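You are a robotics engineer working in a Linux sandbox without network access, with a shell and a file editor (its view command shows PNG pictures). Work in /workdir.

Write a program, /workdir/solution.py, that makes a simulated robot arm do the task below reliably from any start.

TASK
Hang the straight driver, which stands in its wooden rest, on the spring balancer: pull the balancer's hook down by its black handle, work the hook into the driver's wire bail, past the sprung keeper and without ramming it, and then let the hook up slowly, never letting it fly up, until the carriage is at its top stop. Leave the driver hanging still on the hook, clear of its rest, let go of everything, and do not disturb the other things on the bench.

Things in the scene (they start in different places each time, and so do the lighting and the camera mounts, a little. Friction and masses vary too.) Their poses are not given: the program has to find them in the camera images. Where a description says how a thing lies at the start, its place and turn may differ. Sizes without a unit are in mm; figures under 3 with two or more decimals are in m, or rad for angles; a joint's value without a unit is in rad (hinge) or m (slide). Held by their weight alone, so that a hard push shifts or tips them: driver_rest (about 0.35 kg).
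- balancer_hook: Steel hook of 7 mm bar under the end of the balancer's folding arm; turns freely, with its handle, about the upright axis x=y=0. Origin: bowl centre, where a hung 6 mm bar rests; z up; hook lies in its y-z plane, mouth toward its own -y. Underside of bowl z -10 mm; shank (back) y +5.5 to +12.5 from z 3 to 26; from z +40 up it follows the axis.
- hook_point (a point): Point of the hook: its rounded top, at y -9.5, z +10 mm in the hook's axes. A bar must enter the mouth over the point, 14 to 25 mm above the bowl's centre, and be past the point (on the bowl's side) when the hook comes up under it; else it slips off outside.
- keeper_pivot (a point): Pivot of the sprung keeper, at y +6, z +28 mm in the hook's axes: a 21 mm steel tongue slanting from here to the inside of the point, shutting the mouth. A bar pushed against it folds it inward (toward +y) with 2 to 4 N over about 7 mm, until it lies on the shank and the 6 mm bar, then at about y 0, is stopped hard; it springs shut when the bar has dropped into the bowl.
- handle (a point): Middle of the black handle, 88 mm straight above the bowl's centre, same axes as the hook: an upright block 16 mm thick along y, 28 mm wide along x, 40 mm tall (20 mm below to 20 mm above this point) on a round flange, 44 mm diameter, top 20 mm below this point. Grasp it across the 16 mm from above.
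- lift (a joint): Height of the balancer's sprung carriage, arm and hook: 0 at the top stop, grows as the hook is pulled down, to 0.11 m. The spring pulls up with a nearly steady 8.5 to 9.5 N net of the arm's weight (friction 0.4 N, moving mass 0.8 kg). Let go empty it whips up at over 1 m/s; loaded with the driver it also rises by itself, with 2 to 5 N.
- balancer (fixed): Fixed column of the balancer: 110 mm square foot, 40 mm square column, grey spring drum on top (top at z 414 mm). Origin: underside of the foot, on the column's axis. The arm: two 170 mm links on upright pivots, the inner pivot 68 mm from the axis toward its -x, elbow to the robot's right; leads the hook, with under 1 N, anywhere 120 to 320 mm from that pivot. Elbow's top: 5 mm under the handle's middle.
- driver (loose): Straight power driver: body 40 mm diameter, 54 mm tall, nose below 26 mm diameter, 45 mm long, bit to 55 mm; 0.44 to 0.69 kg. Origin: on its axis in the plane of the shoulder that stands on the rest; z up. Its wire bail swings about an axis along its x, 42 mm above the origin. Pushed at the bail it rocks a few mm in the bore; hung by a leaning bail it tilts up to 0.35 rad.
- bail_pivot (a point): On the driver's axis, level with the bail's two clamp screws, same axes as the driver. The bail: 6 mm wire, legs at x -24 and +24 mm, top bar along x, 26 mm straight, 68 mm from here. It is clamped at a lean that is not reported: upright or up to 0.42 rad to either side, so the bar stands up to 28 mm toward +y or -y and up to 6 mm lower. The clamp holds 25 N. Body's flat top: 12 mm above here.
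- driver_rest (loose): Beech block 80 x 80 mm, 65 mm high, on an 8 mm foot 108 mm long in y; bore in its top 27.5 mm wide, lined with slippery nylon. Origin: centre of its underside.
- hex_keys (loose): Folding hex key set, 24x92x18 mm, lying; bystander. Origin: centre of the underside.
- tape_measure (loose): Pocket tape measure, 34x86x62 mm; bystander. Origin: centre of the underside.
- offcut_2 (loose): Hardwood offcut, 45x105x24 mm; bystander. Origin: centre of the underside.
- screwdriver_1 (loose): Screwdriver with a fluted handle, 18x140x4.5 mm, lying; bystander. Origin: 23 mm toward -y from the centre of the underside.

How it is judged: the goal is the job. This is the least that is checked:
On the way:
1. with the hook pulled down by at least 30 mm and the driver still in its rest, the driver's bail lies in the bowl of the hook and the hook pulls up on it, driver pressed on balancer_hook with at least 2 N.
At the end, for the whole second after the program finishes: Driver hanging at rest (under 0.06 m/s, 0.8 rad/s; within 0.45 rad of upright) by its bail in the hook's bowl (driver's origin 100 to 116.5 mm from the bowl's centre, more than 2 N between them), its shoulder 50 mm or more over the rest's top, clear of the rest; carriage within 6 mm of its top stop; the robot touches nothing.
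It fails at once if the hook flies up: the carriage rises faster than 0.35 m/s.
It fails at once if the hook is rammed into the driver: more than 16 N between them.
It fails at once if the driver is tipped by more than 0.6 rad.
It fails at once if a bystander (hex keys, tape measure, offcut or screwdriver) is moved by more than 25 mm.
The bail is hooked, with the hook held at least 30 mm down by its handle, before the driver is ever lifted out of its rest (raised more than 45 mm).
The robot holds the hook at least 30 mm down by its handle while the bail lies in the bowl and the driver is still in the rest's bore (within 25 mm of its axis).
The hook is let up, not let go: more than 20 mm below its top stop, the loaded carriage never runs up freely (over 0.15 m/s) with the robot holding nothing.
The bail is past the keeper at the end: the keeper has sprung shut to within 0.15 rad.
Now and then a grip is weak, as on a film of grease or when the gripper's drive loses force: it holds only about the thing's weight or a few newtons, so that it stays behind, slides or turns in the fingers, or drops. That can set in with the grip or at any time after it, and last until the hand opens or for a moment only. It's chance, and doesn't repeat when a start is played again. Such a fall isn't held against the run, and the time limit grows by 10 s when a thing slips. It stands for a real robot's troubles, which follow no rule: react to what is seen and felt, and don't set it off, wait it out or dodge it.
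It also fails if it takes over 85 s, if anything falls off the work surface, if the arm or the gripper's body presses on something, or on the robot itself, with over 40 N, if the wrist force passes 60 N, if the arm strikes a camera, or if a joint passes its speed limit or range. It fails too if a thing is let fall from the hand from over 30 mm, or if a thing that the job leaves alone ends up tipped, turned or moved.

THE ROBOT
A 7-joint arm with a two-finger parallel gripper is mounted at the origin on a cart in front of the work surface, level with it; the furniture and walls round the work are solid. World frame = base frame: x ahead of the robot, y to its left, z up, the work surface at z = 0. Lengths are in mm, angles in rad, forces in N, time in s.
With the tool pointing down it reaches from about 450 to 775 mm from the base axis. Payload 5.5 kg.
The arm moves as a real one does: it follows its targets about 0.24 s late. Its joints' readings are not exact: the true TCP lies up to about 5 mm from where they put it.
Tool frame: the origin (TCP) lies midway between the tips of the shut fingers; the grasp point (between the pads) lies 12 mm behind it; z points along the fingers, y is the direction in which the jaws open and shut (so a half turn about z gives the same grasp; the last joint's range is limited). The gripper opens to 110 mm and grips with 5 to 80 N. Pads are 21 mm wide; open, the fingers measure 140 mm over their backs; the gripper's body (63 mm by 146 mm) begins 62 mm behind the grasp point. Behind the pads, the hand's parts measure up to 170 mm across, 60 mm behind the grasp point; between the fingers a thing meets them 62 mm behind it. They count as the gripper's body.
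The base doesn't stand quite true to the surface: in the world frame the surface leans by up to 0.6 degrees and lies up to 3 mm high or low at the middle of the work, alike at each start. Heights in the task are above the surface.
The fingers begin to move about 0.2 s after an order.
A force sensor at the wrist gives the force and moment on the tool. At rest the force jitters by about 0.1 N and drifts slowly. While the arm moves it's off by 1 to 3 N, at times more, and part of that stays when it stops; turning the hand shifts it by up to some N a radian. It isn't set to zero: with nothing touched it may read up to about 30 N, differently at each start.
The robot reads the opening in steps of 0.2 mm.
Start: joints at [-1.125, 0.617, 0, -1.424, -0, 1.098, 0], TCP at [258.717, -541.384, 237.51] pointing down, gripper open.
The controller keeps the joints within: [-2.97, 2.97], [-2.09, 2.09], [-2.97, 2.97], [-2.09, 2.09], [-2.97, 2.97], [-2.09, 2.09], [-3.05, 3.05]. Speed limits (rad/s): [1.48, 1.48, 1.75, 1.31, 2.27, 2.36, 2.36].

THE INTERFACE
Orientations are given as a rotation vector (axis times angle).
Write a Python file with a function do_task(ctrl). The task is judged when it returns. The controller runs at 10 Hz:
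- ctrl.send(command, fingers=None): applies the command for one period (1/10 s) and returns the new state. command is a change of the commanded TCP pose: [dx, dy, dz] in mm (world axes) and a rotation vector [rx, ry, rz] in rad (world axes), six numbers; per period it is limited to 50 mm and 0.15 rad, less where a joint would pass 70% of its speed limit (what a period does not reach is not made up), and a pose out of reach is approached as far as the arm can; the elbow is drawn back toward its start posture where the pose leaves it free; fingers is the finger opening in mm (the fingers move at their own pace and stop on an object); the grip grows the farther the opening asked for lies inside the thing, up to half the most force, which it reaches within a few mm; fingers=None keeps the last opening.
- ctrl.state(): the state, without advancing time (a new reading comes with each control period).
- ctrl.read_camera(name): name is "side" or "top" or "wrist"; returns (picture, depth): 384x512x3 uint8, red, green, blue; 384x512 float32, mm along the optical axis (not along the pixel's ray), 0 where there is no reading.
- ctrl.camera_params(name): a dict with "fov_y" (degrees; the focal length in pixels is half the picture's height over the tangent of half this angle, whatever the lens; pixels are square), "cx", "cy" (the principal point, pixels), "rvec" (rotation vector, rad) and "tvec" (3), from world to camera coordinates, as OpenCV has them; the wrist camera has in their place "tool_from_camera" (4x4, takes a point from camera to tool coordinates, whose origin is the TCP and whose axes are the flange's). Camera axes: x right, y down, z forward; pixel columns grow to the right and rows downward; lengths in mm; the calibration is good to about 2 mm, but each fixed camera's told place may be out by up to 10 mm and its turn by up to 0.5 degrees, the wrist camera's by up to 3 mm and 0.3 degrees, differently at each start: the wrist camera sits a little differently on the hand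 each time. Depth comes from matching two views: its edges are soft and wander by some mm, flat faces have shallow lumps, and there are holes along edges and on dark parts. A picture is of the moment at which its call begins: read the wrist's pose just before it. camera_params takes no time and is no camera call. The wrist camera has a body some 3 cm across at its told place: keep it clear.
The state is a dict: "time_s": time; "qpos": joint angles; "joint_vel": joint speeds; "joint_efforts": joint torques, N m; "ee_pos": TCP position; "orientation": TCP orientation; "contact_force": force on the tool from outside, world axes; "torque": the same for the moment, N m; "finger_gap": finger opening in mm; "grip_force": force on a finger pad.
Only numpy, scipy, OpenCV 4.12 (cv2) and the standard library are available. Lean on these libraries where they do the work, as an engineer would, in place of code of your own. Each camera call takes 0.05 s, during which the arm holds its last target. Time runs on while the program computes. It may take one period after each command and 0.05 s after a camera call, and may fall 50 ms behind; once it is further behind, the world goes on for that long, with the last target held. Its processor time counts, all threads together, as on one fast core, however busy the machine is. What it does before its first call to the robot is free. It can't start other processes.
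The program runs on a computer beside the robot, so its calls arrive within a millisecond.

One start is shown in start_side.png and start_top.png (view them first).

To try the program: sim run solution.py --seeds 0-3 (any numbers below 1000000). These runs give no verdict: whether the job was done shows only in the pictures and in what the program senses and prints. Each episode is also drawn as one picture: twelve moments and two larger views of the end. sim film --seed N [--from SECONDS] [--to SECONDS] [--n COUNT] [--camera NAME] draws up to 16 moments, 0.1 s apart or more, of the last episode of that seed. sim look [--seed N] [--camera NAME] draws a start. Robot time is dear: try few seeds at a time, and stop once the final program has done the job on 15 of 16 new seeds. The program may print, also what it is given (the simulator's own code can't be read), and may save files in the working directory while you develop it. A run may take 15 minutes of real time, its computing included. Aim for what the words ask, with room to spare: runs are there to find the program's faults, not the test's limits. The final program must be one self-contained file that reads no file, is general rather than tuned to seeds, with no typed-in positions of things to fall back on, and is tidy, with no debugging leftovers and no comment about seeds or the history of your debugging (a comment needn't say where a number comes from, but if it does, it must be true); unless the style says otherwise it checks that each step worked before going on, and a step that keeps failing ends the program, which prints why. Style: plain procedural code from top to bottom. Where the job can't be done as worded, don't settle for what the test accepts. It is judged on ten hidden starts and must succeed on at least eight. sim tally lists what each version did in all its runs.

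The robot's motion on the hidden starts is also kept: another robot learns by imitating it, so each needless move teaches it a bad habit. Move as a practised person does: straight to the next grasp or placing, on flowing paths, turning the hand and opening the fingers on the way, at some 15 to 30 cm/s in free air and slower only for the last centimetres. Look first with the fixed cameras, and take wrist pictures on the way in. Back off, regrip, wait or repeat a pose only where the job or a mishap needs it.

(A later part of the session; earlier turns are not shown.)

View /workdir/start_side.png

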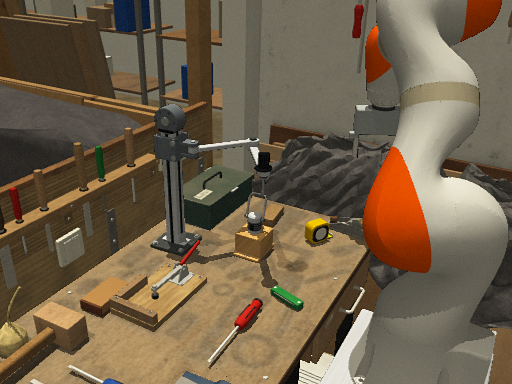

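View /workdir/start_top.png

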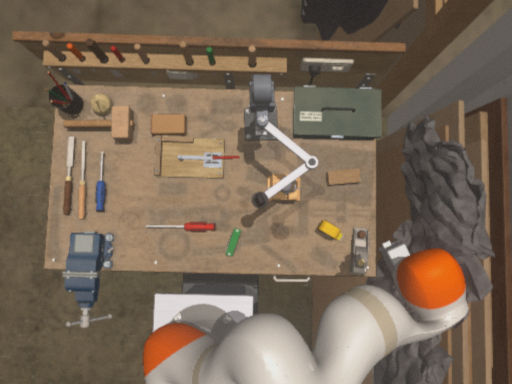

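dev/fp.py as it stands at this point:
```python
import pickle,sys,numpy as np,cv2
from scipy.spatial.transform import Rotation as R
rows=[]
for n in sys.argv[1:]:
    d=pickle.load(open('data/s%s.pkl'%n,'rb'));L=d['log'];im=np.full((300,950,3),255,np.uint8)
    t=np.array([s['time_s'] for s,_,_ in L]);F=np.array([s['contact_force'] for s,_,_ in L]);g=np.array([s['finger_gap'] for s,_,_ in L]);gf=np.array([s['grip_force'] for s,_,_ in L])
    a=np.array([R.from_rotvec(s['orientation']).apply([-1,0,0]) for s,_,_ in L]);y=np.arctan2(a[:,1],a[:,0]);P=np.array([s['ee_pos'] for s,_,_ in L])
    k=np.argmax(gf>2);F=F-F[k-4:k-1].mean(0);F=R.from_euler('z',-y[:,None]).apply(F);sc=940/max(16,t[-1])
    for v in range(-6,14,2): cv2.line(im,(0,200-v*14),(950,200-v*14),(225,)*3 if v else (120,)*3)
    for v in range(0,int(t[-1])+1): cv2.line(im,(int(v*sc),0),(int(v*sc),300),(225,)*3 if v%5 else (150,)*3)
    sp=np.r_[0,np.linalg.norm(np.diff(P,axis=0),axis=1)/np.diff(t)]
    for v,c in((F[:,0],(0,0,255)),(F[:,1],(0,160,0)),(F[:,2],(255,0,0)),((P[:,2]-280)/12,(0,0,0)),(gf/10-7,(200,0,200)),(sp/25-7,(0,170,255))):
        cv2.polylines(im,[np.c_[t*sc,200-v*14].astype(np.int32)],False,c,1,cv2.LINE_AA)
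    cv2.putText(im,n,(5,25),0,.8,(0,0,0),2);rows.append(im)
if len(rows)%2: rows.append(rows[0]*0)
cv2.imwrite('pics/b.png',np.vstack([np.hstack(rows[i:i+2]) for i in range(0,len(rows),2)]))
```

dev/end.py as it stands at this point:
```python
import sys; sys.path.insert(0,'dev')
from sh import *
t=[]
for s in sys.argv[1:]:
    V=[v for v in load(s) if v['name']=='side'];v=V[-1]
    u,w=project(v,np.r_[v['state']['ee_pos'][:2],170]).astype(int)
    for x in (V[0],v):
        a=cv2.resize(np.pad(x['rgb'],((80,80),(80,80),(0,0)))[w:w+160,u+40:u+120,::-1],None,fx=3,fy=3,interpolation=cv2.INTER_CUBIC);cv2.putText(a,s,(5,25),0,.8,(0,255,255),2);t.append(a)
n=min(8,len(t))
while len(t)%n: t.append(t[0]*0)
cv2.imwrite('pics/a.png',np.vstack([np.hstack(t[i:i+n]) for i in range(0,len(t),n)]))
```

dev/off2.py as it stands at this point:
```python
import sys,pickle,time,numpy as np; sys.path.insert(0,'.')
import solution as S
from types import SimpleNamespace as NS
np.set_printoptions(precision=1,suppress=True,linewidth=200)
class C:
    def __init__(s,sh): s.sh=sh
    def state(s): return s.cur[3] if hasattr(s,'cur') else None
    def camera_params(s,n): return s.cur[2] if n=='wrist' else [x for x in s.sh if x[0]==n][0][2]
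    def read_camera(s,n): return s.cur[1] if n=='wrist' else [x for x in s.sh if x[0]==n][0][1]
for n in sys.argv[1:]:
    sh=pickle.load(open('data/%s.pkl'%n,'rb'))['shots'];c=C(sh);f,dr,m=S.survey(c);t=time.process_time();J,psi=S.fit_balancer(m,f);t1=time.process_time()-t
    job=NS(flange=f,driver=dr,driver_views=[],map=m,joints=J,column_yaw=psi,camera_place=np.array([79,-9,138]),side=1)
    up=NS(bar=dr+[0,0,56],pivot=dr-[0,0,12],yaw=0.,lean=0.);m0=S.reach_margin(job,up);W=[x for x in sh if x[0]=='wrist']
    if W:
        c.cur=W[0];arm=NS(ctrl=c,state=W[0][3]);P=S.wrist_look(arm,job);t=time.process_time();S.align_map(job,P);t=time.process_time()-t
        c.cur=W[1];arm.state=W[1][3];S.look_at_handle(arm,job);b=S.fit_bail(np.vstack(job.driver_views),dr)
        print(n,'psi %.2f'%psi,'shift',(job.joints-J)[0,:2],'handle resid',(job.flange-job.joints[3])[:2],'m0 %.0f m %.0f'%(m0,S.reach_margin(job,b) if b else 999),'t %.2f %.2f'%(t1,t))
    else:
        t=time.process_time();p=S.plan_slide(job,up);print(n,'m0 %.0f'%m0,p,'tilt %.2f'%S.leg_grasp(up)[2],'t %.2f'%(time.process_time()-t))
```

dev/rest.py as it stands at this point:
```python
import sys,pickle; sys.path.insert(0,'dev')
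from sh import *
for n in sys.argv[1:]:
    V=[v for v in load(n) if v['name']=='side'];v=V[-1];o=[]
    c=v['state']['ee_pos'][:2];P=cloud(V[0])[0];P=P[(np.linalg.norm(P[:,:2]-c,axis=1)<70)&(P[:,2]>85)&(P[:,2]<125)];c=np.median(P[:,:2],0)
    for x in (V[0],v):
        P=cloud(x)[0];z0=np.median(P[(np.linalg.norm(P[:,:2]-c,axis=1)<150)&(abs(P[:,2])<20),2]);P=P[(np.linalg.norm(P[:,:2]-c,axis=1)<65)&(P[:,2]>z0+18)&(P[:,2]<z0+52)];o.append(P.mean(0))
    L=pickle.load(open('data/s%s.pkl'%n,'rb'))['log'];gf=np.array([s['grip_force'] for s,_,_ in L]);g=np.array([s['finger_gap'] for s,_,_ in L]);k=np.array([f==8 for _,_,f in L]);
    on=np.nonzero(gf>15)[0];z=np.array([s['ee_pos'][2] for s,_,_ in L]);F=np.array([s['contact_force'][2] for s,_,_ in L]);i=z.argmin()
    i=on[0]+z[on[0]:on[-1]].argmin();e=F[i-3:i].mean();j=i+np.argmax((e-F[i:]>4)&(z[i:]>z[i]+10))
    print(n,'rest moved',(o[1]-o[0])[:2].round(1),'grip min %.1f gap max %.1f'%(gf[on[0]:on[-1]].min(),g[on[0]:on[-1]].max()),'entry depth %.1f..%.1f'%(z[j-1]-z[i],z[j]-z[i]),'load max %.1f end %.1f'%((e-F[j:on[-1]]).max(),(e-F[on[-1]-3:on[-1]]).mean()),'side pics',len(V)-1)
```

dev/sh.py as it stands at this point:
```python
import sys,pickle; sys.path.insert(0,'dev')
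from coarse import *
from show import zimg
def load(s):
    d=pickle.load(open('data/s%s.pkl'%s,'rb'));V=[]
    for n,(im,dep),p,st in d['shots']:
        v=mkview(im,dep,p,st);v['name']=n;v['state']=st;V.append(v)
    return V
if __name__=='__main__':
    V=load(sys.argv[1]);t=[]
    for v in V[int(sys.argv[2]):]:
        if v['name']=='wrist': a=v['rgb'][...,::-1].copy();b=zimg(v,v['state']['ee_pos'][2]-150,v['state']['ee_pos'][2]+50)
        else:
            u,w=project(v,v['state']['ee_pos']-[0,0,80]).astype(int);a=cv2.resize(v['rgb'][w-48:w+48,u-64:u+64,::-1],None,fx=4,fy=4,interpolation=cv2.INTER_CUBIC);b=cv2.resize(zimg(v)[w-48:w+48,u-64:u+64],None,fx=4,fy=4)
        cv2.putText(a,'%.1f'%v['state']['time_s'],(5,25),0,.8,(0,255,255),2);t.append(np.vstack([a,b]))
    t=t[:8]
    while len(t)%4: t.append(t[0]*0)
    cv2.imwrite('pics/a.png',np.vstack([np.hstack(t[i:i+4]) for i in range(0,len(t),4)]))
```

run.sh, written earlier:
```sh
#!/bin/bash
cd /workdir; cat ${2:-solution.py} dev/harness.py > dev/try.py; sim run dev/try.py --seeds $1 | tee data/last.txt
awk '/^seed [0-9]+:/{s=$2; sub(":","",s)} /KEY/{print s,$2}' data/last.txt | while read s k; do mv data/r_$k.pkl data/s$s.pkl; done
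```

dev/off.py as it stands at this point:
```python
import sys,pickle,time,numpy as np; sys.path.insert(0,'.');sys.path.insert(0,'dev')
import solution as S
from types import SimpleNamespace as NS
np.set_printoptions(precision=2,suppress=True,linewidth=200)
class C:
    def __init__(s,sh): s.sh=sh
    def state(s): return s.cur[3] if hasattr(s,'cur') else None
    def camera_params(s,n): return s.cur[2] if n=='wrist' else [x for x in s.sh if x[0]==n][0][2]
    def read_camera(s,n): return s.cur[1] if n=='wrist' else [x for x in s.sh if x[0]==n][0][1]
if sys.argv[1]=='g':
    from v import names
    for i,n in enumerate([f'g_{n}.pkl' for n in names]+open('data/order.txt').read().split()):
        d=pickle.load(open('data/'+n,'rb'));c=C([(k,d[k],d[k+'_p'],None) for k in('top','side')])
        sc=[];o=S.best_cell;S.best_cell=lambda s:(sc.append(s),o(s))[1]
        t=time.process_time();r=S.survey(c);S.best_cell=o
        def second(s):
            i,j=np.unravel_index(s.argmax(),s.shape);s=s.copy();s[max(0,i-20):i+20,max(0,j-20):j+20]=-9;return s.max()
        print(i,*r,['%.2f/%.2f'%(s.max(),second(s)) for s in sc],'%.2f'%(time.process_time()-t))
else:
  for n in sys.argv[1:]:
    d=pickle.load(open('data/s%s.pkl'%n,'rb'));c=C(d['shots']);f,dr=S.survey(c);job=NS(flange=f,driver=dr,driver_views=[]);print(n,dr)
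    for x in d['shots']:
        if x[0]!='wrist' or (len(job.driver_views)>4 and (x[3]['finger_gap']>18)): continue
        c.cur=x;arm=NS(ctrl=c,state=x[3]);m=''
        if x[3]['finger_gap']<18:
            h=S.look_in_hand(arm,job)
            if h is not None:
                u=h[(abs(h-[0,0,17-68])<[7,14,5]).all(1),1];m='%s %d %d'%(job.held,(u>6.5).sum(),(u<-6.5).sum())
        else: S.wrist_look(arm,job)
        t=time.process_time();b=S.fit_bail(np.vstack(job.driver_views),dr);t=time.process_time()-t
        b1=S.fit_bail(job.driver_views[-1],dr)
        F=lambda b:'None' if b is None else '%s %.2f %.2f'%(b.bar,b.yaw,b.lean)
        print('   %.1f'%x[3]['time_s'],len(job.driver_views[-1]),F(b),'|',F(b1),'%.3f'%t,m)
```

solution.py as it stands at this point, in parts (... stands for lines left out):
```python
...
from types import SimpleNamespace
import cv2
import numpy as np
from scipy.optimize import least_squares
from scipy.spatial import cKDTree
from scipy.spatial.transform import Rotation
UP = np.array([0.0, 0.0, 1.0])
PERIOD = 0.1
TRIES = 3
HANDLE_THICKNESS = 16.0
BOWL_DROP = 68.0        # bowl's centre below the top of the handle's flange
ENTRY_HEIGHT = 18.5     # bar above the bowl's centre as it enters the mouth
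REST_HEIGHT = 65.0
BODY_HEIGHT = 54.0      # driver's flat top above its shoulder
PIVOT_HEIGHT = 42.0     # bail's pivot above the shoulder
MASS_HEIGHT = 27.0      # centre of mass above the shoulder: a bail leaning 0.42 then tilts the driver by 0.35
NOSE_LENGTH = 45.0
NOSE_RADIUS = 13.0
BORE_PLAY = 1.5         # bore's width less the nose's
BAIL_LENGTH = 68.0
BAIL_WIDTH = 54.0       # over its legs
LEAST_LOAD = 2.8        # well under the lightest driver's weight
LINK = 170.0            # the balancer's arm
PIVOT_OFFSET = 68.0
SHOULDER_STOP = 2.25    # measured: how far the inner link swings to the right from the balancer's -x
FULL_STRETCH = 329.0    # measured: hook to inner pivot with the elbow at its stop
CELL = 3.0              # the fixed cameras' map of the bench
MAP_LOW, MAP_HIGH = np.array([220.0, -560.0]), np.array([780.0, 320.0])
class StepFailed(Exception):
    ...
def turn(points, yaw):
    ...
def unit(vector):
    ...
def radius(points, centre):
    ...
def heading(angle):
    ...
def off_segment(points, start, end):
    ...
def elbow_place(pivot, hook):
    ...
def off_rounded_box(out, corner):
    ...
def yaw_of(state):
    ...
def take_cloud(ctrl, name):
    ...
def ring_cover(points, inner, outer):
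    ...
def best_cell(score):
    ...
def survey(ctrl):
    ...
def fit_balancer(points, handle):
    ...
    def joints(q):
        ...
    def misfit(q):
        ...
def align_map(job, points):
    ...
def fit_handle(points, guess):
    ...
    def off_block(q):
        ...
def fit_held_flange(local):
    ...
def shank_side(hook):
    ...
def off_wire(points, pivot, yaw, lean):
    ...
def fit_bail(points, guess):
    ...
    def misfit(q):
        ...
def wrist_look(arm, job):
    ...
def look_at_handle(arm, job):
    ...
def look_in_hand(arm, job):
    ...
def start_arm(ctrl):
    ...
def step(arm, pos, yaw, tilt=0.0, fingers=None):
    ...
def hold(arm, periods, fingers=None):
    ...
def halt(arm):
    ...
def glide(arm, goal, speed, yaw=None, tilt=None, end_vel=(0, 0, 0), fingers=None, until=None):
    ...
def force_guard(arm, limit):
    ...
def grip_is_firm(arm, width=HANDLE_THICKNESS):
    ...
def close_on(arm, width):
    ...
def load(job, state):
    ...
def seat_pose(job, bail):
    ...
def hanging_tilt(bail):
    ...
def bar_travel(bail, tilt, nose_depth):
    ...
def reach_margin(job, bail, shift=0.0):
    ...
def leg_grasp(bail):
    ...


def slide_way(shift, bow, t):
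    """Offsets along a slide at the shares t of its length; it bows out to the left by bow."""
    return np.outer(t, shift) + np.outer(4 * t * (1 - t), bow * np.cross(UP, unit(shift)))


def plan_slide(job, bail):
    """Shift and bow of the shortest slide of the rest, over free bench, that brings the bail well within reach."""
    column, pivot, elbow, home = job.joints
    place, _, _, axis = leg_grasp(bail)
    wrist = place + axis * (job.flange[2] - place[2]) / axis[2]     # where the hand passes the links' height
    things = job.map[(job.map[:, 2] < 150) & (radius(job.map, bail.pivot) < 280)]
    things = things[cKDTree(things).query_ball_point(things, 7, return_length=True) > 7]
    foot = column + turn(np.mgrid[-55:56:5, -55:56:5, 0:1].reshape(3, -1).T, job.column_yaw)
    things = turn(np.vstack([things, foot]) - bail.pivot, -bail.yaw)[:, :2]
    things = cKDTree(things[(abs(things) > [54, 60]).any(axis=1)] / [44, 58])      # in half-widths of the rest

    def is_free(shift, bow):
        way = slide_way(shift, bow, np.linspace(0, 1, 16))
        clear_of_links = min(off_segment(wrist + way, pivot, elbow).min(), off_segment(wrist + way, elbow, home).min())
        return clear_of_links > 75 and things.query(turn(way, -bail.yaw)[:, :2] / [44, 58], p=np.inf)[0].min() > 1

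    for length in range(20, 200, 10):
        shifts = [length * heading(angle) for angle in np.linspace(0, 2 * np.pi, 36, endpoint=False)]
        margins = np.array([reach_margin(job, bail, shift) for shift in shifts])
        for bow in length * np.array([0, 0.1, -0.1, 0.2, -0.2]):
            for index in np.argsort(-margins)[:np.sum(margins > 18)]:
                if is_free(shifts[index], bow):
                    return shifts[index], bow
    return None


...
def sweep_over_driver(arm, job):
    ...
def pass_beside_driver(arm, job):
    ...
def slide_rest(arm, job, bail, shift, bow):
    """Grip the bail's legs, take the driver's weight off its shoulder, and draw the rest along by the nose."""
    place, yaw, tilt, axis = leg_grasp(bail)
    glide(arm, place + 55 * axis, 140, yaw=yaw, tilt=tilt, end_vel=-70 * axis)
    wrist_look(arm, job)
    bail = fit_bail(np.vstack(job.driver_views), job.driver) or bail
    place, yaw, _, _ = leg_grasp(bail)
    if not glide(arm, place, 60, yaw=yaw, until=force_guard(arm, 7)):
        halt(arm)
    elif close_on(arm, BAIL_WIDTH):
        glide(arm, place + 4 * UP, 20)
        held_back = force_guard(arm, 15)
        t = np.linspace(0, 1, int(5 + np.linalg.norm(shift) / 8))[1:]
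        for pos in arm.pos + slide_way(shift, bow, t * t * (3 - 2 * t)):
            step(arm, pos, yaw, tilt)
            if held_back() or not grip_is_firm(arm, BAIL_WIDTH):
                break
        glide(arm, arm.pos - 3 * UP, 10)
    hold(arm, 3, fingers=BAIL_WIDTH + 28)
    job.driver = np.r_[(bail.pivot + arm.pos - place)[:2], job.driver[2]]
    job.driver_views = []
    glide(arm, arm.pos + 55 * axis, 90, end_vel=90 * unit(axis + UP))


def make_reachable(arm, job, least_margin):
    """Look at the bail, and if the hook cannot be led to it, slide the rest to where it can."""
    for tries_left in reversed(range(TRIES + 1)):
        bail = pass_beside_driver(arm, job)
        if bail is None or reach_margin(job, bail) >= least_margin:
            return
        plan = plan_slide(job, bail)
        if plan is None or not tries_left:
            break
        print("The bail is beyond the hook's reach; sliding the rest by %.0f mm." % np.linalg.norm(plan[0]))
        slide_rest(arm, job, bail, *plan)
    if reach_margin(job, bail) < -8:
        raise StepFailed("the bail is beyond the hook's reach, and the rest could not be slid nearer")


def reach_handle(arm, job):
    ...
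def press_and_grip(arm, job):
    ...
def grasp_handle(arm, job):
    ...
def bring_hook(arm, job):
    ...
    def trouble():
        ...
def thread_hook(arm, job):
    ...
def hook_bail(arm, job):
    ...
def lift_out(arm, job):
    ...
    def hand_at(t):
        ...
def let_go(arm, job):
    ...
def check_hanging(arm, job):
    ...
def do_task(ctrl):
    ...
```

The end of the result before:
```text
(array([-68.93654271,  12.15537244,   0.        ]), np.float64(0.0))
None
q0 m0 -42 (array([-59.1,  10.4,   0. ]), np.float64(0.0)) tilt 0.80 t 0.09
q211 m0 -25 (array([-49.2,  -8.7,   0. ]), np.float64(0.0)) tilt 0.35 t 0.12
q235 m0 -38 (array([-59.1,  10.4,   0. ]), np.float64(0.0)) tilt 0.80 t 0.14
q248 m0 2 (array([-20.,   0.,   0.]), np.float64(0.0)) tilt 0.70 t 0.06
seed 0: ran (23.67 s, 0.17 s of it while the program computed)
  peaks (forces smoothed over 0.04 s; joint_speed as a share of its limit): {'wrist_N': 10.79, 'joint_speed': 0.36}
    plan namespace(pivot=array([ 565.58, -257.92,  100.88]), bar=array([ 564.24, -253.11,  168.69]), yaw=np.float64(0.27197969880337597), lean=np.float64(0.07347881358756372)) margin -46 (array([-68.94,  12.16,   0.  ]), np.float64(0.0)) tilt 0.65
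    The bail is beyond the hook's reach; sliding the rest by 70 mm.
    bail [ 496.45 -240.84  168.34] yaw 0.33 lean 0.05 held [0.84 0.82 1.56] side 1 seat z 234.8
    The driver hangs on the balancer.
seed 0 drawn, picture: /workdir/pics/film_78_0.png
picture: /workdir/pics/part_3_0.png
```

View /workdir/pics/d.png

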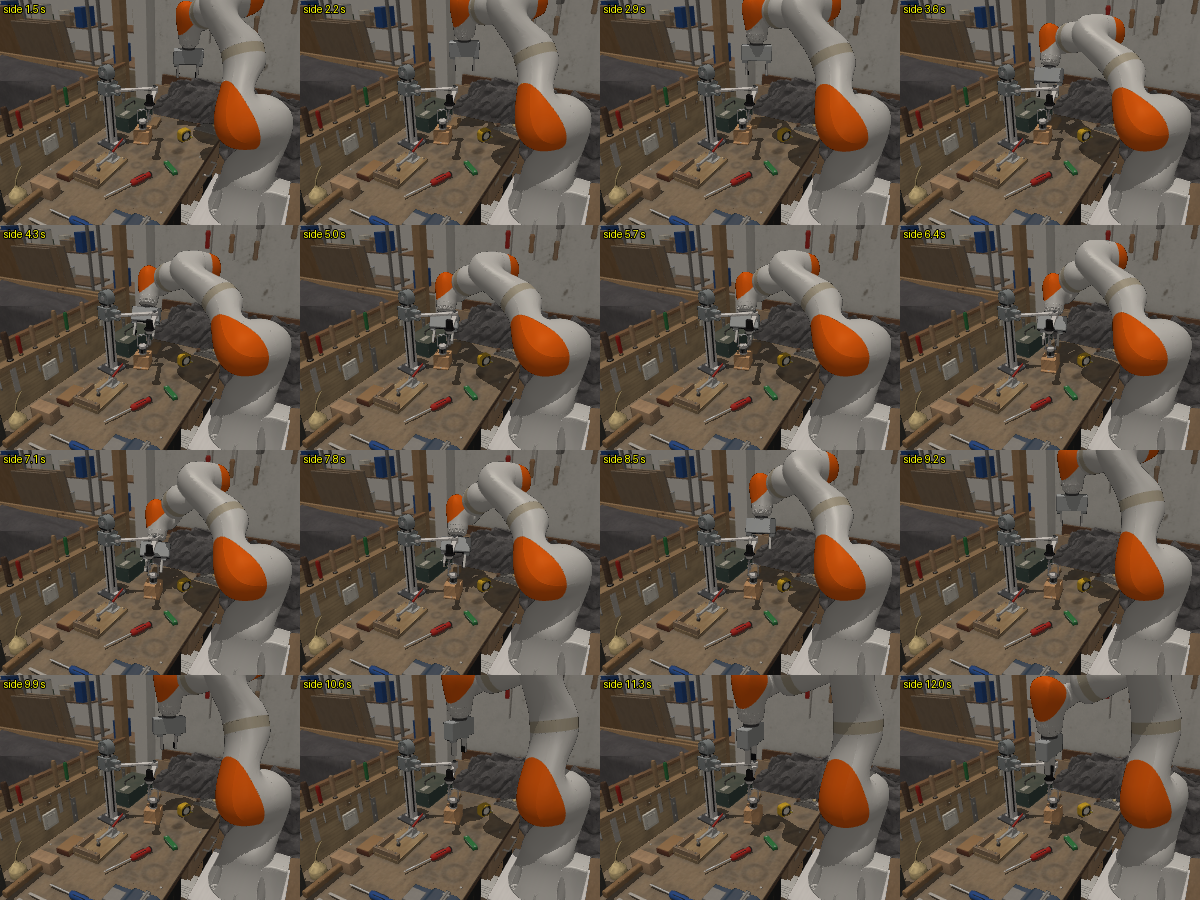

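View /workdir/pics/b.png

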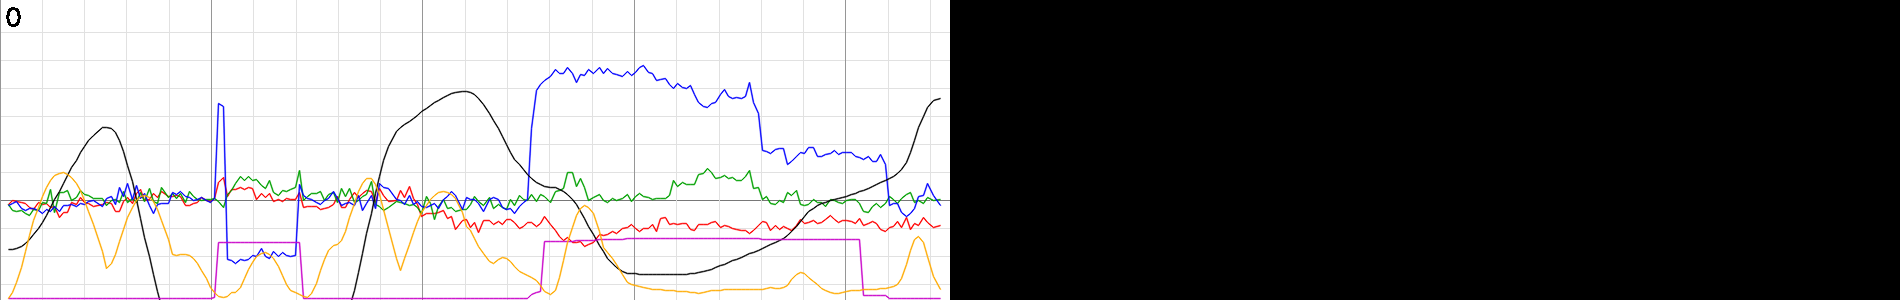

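```bash
cd /workdir; python3 - <<'E'
import pickle,numpy as np,re
src=open('solution.py').read()
job,bail=pickle.load(open('data/plan_590.pkl','rb'))
for name,a,b in (('links60','clear_of_links > 75','clear_of_links > 60'),('links0','clear_of_links > 75','clear_of_links > 0'),('bow','[0, 0.1, -0.1, 0.2, -0.2]','[0,.05,-.05,0.1,-0.1,.15,-.15,0.2,-0.2,.3,-.3]'),('m8','margins > 18','margins > 8'),('tol.9','.min() > 1\n','.min() > .9\n'),('tol.8','.min() > 1\n','.min() > .8\n'),('tol.7','.min() > 1\n','.min() > .7\n')):
    g={};assert a in src;exec(src.replace(a,b),g);print(name,g['plan_slide'](job,bail))
E
python3 - <<'E'
s=open('/workdir/solution.py').read()
a='''        halt(arm)
    elif close_on(arm, BAIL_WIDTH):
'''
b='''    if not glide(arm, place, 60, yaw=yaw, until=force_guard(arm, 7)):
'''
s=s.replace(b+a,'''    arrived = glide(arm, place, 60, yaw=yaw, until=force_guard(arm, 7))
    if arrived:
        hold(arm, 2)
    else:
        halt(arm)
    if arrived and close_on(arm, BAIL_WIDTH):
''')
open('/workdir/solution.py','w').write(s)
E
S="211 235 229 19 258 248"; for s in $S; do dev/run.sh $s | grep -v -e KEY -e drawn -e printed -e '1 run' | cut -c1-260; done;python3 dev/fp.py $S; python3 dev/end.py $S
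```

View /workdir/pics/b.png

View /workdir/pics/a.png

```text
links60 (array([-102.84601755,  122.5671109 ,    0.        ]), np.float64(-16.0))
links0 (array([-102.84601755,  122.5671109 ,    0.        ]), np.float64(-16.0))
bow None
m8 (array([-83.56238926, -99.58577761,   0.        ]), np.float64(0.0))
tol.9 (array([-96.41814145, 114.90666647,   0.        ]), np.float64(-15.0))
tol.8 (array([-99.58577761, -83.56238926,   0.        ]), np.float64(0.0))
tol.7 (array([-99.58577761, -83.56238926,   0.        ]), np.float64(0.0))
seed 211: ran (25.17 s, 0.07 s of it while the program computed)
  peaks (forces smoothed over 0.04 s; joint_speed as a share of its limit): {'wrist_N': 10.25, 'joint_speed': 0.5}
    plan namespace(pivot=array([ 589.3 , -379.88,   99.79]), bar=array([ 590.87, -392.64,  166.57]), yaw=np.float64(0.12255700866184388), lean=np.float64(-0.19022099368660123)) margin -18 (array([-37.59, -13.68,   0.  ]), np.float64(0.0)) tilt 0.25
    The bail is beyond the hook's reach; sliding the rest by 40 mm.
    bail [ 554.59 -402.69  165.83] yaw 0.14 lean -0.22 held [0.36 0.43 1.05] side 1 seat z 232.8
    The driver hangs on the balancer.
seed 235: ran (23.97 s, 0.07 s of it while the program computed)
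  peaks (forces smoothed over 0.04 s; joint_speed as a share of its limit): {'wrist_N': 10.02, 'joint_speed': 0.32}
    plan namespace(pivot=array([ 557.06, -258.23,  100.03]), bar=array([ 555.  , -250.71,  167.59]), yaw=np.float64(0.26690903872374777), lean=np.float64(0.11489221680897801)) margin -47 (array([-68.94,  12.16,   0.  ]), np.float64(0.0)) tilt 0.65
    The bail is beyond the hook's reach; sliding the rest by 70 mm.
    bail [ 485.96 -237.53  168.19] yaw 0.25 lean 0.07 held [0.38 1.76 0.81] side 1 seat z 235.4
    The driver hangs on the balancer.
seed 229: ran (22.86 s, 0.16 s of it while the program computed)
  peaks (forces smoothed over 0.04 s; joint_speed as a share of its limit): {'wrist_N': 10.64, 'joint_speed': 0.4}
    plan namespace(pivot=array([ 337.97, -357.53,   98.83]), bar=array([ 338.01, -359.51,  166.8 ]), yaw=np.float64(0.021256541753526224), lean=np.float64(-0.029208075981781444)) margin -29 (array([43.3, 25. ,  0. ]), np.float64(0.0)) tilt 0.80
    The bail is beyond the hook's reach; sliding the rest by 50 mm.
    bail [ 382.27 -336.85  167.61] yaw 0.08 lean -0.03 held [0.26 0.17 1.11] side 1 seat z 234.5
    The driver hangs on the balancer.
seed 19: ran (24.31 s, 0.16 s of it while the program computed)
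  peaks (forces smoothed over 0.04 s; joint_speed as a share of its limit): {'wrist_N': 10.08, 'joint_speed': 0.43}
    plan namespace(pivot=array([ 555.11, -197.95,   99.9 ]), bar=array([ 547.56, -180.22,  165.11]), yaw=np.float64(0.402426625126317), lean=np.float64(0.28725315113626276)) margin -10 (array([-25.98,  15.  ,   0.  ]), np.float64(0.0)) tilt 0.80
    The bail is beyond the hook's reach; sliding the rest by 30 mm.
    bail [ 521.76 -163.57  166.52] yaw 0.42 lean 0.23 held [-0.16  1.87  0.9 ] side 1 seat z 233.6
    The driver hangs on the balancer.
seed 258: ran (26.67 s, 0.12 s of it while the program computed)
  peaks (forces smoothed over 0.04 s; joint_speed as a share of its limit): {'wrist_N': 10.76, 'joint_speed': 0.47}
    plan namespace(pivot=array([ 576.2 , -390.18,   99.61]), bar=array([ 572.74, -410.66,  164.36]), yaw=np.float64(-0.16730946984460854), lean=np.float64(-0.31048140004336866)) margin 1 (array([-17.32, -10.  ,   0.  ]), np.float64(0.0)) tilt 0.40
    The bail is beyond the hook's reach; sliding the rest by 20 mm.
    bail [ 555.51 -419.23  162.73] yaw -0.20 lean -0.34 held [ 0.84 -1.19  0.75] side 1 seat z 230.0
    The driver hangs on the balancer.
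seed 248: ran (35.72 s, 0.22 s of it while the program computed)
  peaks (forces smoothed over 0.04 s; joint_speed as a share of its limit): {'wrist_N': 41.1, 'joint_speed': 0.47}
    Not hooked: the hook was held up, or the grip gave, before the bail
    plan namespace(pivot=array([ 557.03, -316.6 ,   99.34]), bar=array([ 557.44, -314.15,  167.29]), yaw=np.float64(-0.164518673295855), lean=np.float64(0.03651338608934341)) margin -17 (array([-39.39,   6.95,   0.  ]), np.float64(0.0)) tilt 0.80
    The bail is beyond the hook's reach; sliding the rest by 40 mm.
    bail [ 518.55 -306.6   167.51] yaw -0.14 lean 0.05 held [ 0.34 -0.63  0.09] side 1 seat z 235.4
    The driver hangs on the balancer.
```

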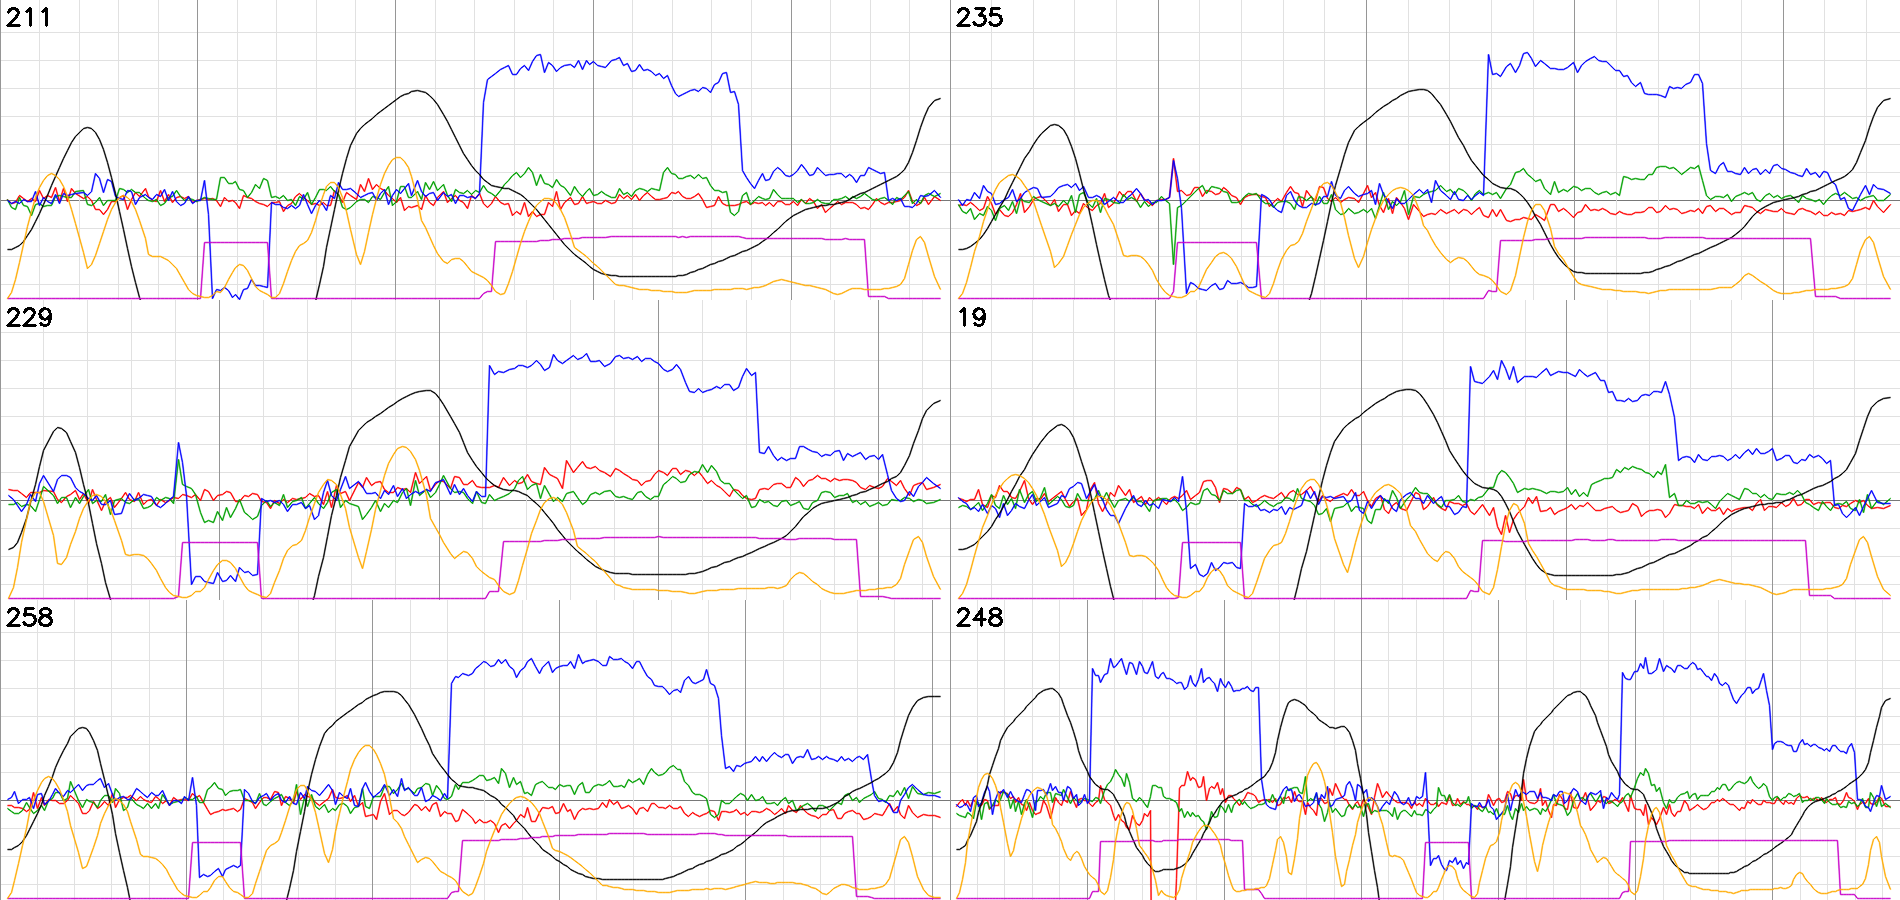

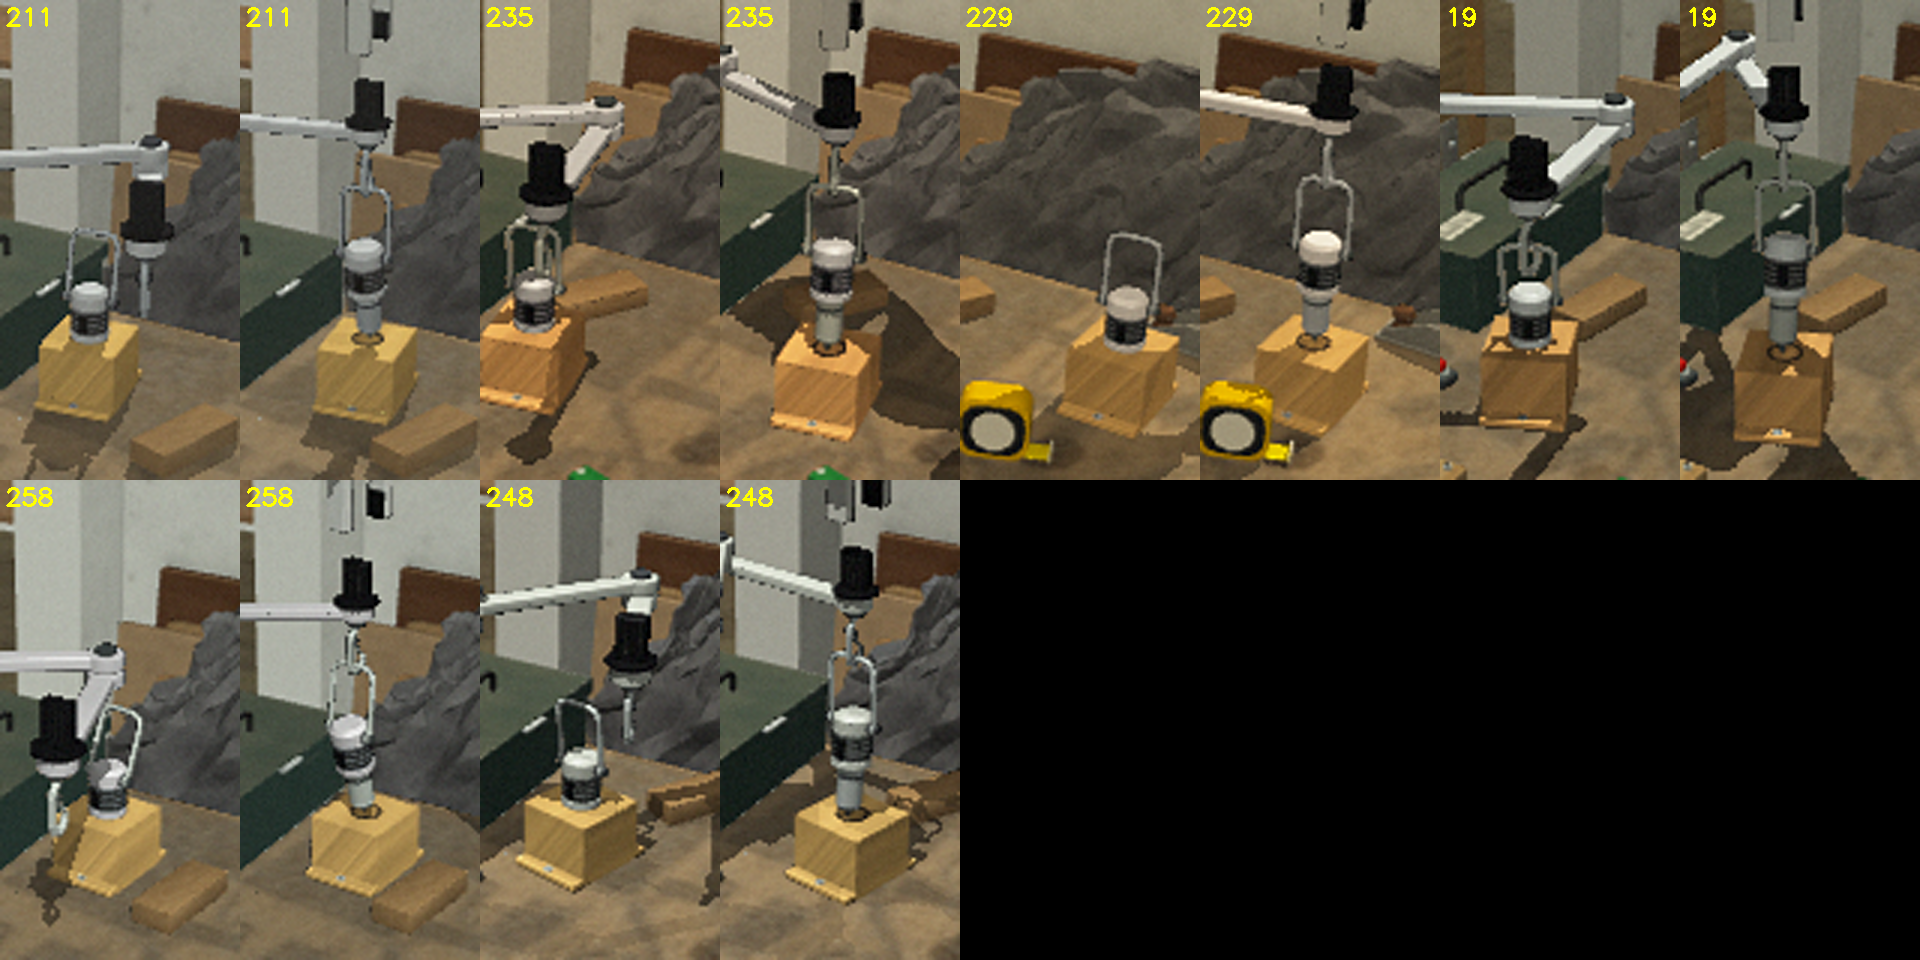

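```bash
cd /workdir; python3 dev/off2.py s248; python3 dev/off.py 248 2>&1 | head -5;  sed -i 's/f,dr=S.survey(c)/f,dr,_=S.survey(c)/' dev/off.py; python3 dev/off.py 248 258 235| cut -c1-150; python3 dev/rest.py 258; python3 - <<'E'
import sys; sys.path.insert(0,'dev')
from sh import *
t=[]
for n in (248,0,258,19):
  for v in [v for v in load(n) if v['name']=='wrist'][:2]:
    a=v['rgb'][...,::-1].copy();cv2.putText(a,'%d %.1f'%(n,v['state']['time_s']),(5,25),0,.8,(0,255,255),2);t.append(a)
cv2.imwrite('pics/a.png',np.vstack([np.hstack(t[i:i+4]) for i in range(0,len(t),4)]))
for v in [v for v in load(258) if v['name']=='side'][1:]:
    P=cloud(v)[0];P=P[(abs(P[:,2]-150)<25)&(np.linalg.norm(P[:,:2]-v['state']['ee_pos'][:2],axis=1)<50)];print('%.2f'%v['state']['time_s'],len(P),np.median(P,0).round(1),P.mean(0).round(1))
E
```

View /workdir/pics/a.png

```text
s248 psi 0.11 shift [-2.  5.] handle resid [3.7 5.1] m0 -0 m -16 t 0.07 0.19
Traceback (most recent call last):
  File "/workdir/dev/off.py", line 21, in <module>
    d=pickle.load(open('data/s%s.pkl'%n,'rb'));c=C(d['shots']);f,dr=S.survey(c);job=NS(flange=f,driver=dr,driver_views=[]);print(n,dr)
                                                               ^^^^
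ValueError: too many values to unpack (expected 2)
248 [ 545.5 -321.5  119. ]
   1.9 600 None | None 0.013 
   3.5 582 [ 557.04 -314.86  166.84] -0.12 0.09 | [ 558.04 -314.71  167.03] -0.17 0.02 0.109 
   4.2 922 [ 556.75 -314.26  166.93] -0.16 0.07 | [ 555.58 -311.46  167.14] -0.03 0.02 0.125 
   5.5 2271 [ 557.   -313.35  166.99] -0.14 0.08 | [ 557.09 -312.89  167.  ] -0.14 0.09 0.126 [ 0.25 -0.76  0.77] 11 1
   6.7 126 [ 557.   -313.35  166.99] -0.14 0.08 | None 0.114 [ 0.19 -0.46  0.14] 7 0
   8.0 1905 [ 557.56 -314.11  167.23] -0.15 0.04 | [ 559.1  -315.1   167.43] -0.16 0.06 0.154 [-0.23 -0.42 -0.22] 0 0
   24.8 2008 [ 557.43 -313.99  167.27] -0.17 0.03 | [ 518.8  -306.19  167.52] -0.14 0.06 0.129 [ 0.18 -0.81  0.97] 6 1
   25.9 273 [ 557.43 -313.99  167.26] -0.17 0.03 | None 0.127 [ 0.36 -0.59  0.27] 15 0
   26.6 1290 None | [ 520.55 -308.4   167.67] -0.15 0.04 0.129 [ 0.34 -0.63  0.09] 0 0
258 [ 581.5 -390.5  119. ]
   1.9 794 [ 572.74 -410.66  164.36] -0.17 -0.31 | [ 572.74 -410.66  164.36] -0.17 -0.31 0.095 
   3.5 3022 [ 572.29 -411.67  164.3 ] -0.21 -0.31 | [ 572.24 -411.6   164.  ] -0.21 -0.33 0.137 
   8.6 774 [ 572.22 -411.71  164.32] -0.21 -0.31 | [ 555.07 -421.03  164.28] -0.21 -0.33 0.128 
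   10.3 1660 None | [ 554.07 -418.64  162.27] -0.21 -0.33 0.144 
   11.0 27 None | None 0.141 
   12.4 0 None | None 0.127 [ 0.8  -1.01  1.52] 16 2
   14.6 3200 None | [ 555.75 -419.36  162.68] -0.20 -0.34 0.144 [ 0.91 -0.96  0.65] 0 1
   15.9 2705 None | [ 557.36 -420.44  163.84] -0.16 -0.32 0.125 [ 0.84 -1.19  0.75] 0 2
235 [ 563.5 -261.5  119. ]
   2.2 946 [ 555.   -250.71  167.59] 0.27 0.11 | [ 555.   -250.71  167.59] 0.27 0.11 0.097 
   3.9 3977 [ 555.86 -252.17  168.44] 0.24 0.12 | [ 555.84 -252.14  168.56] 0.24 0.13 0.098 
   9.6 87 [ 555.86 -252.17  168.44] 0.24 0.12 | None 0.073 
   11.1 0 [ 555.86 -252.17  168.44] 0.24 0.12 | None 0.110 
   11.8 23 [ 555.86 -252.17  168.44] 0.24 0.12 | None 0.111 
   13.2 35 [ 555.86 -252.17  168.44] 0.24 0.12 | None 0.098 [0.34 2.06 1.42] 5 1
   14.3 64 [ 555.86 -252.17  168.44] 0.24 0.12 | None 0.106 [0.28 1.77 0.95] 8 0
   14.8 126 [ 555.86 -252.17  168.44] 0.24 0.12 | None 0.082 [0.38 1.76 0.81] 12 0
258 rest moved [-12.8  -5.4] grip min 0.0 gap max 81.9 entry depth 0.0..0.0 load max 5.5 end -3.0 side pics 6
24.46 175 [ 568.6 -361.2  154.3] [ 570.3 -363.3  152. ]
24.61 180 [ 566.  -362.   154.8] [ 568.5 -365.8  151.6]
24.76 169 [ 567.6 -365.5  155.8] [ 570.8 -367.7  153.2]
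24.91 165 [ 565.6 -364.5  156.1] [ 568.8 -366.4  152.2]
25.06 164 [ 567.3 -361.4  153.8] [ 569.9 -364.5  152. ]
25.21 177 [ 568.  -362.2  153.8] [ 571.  -364.8  151.3]
```

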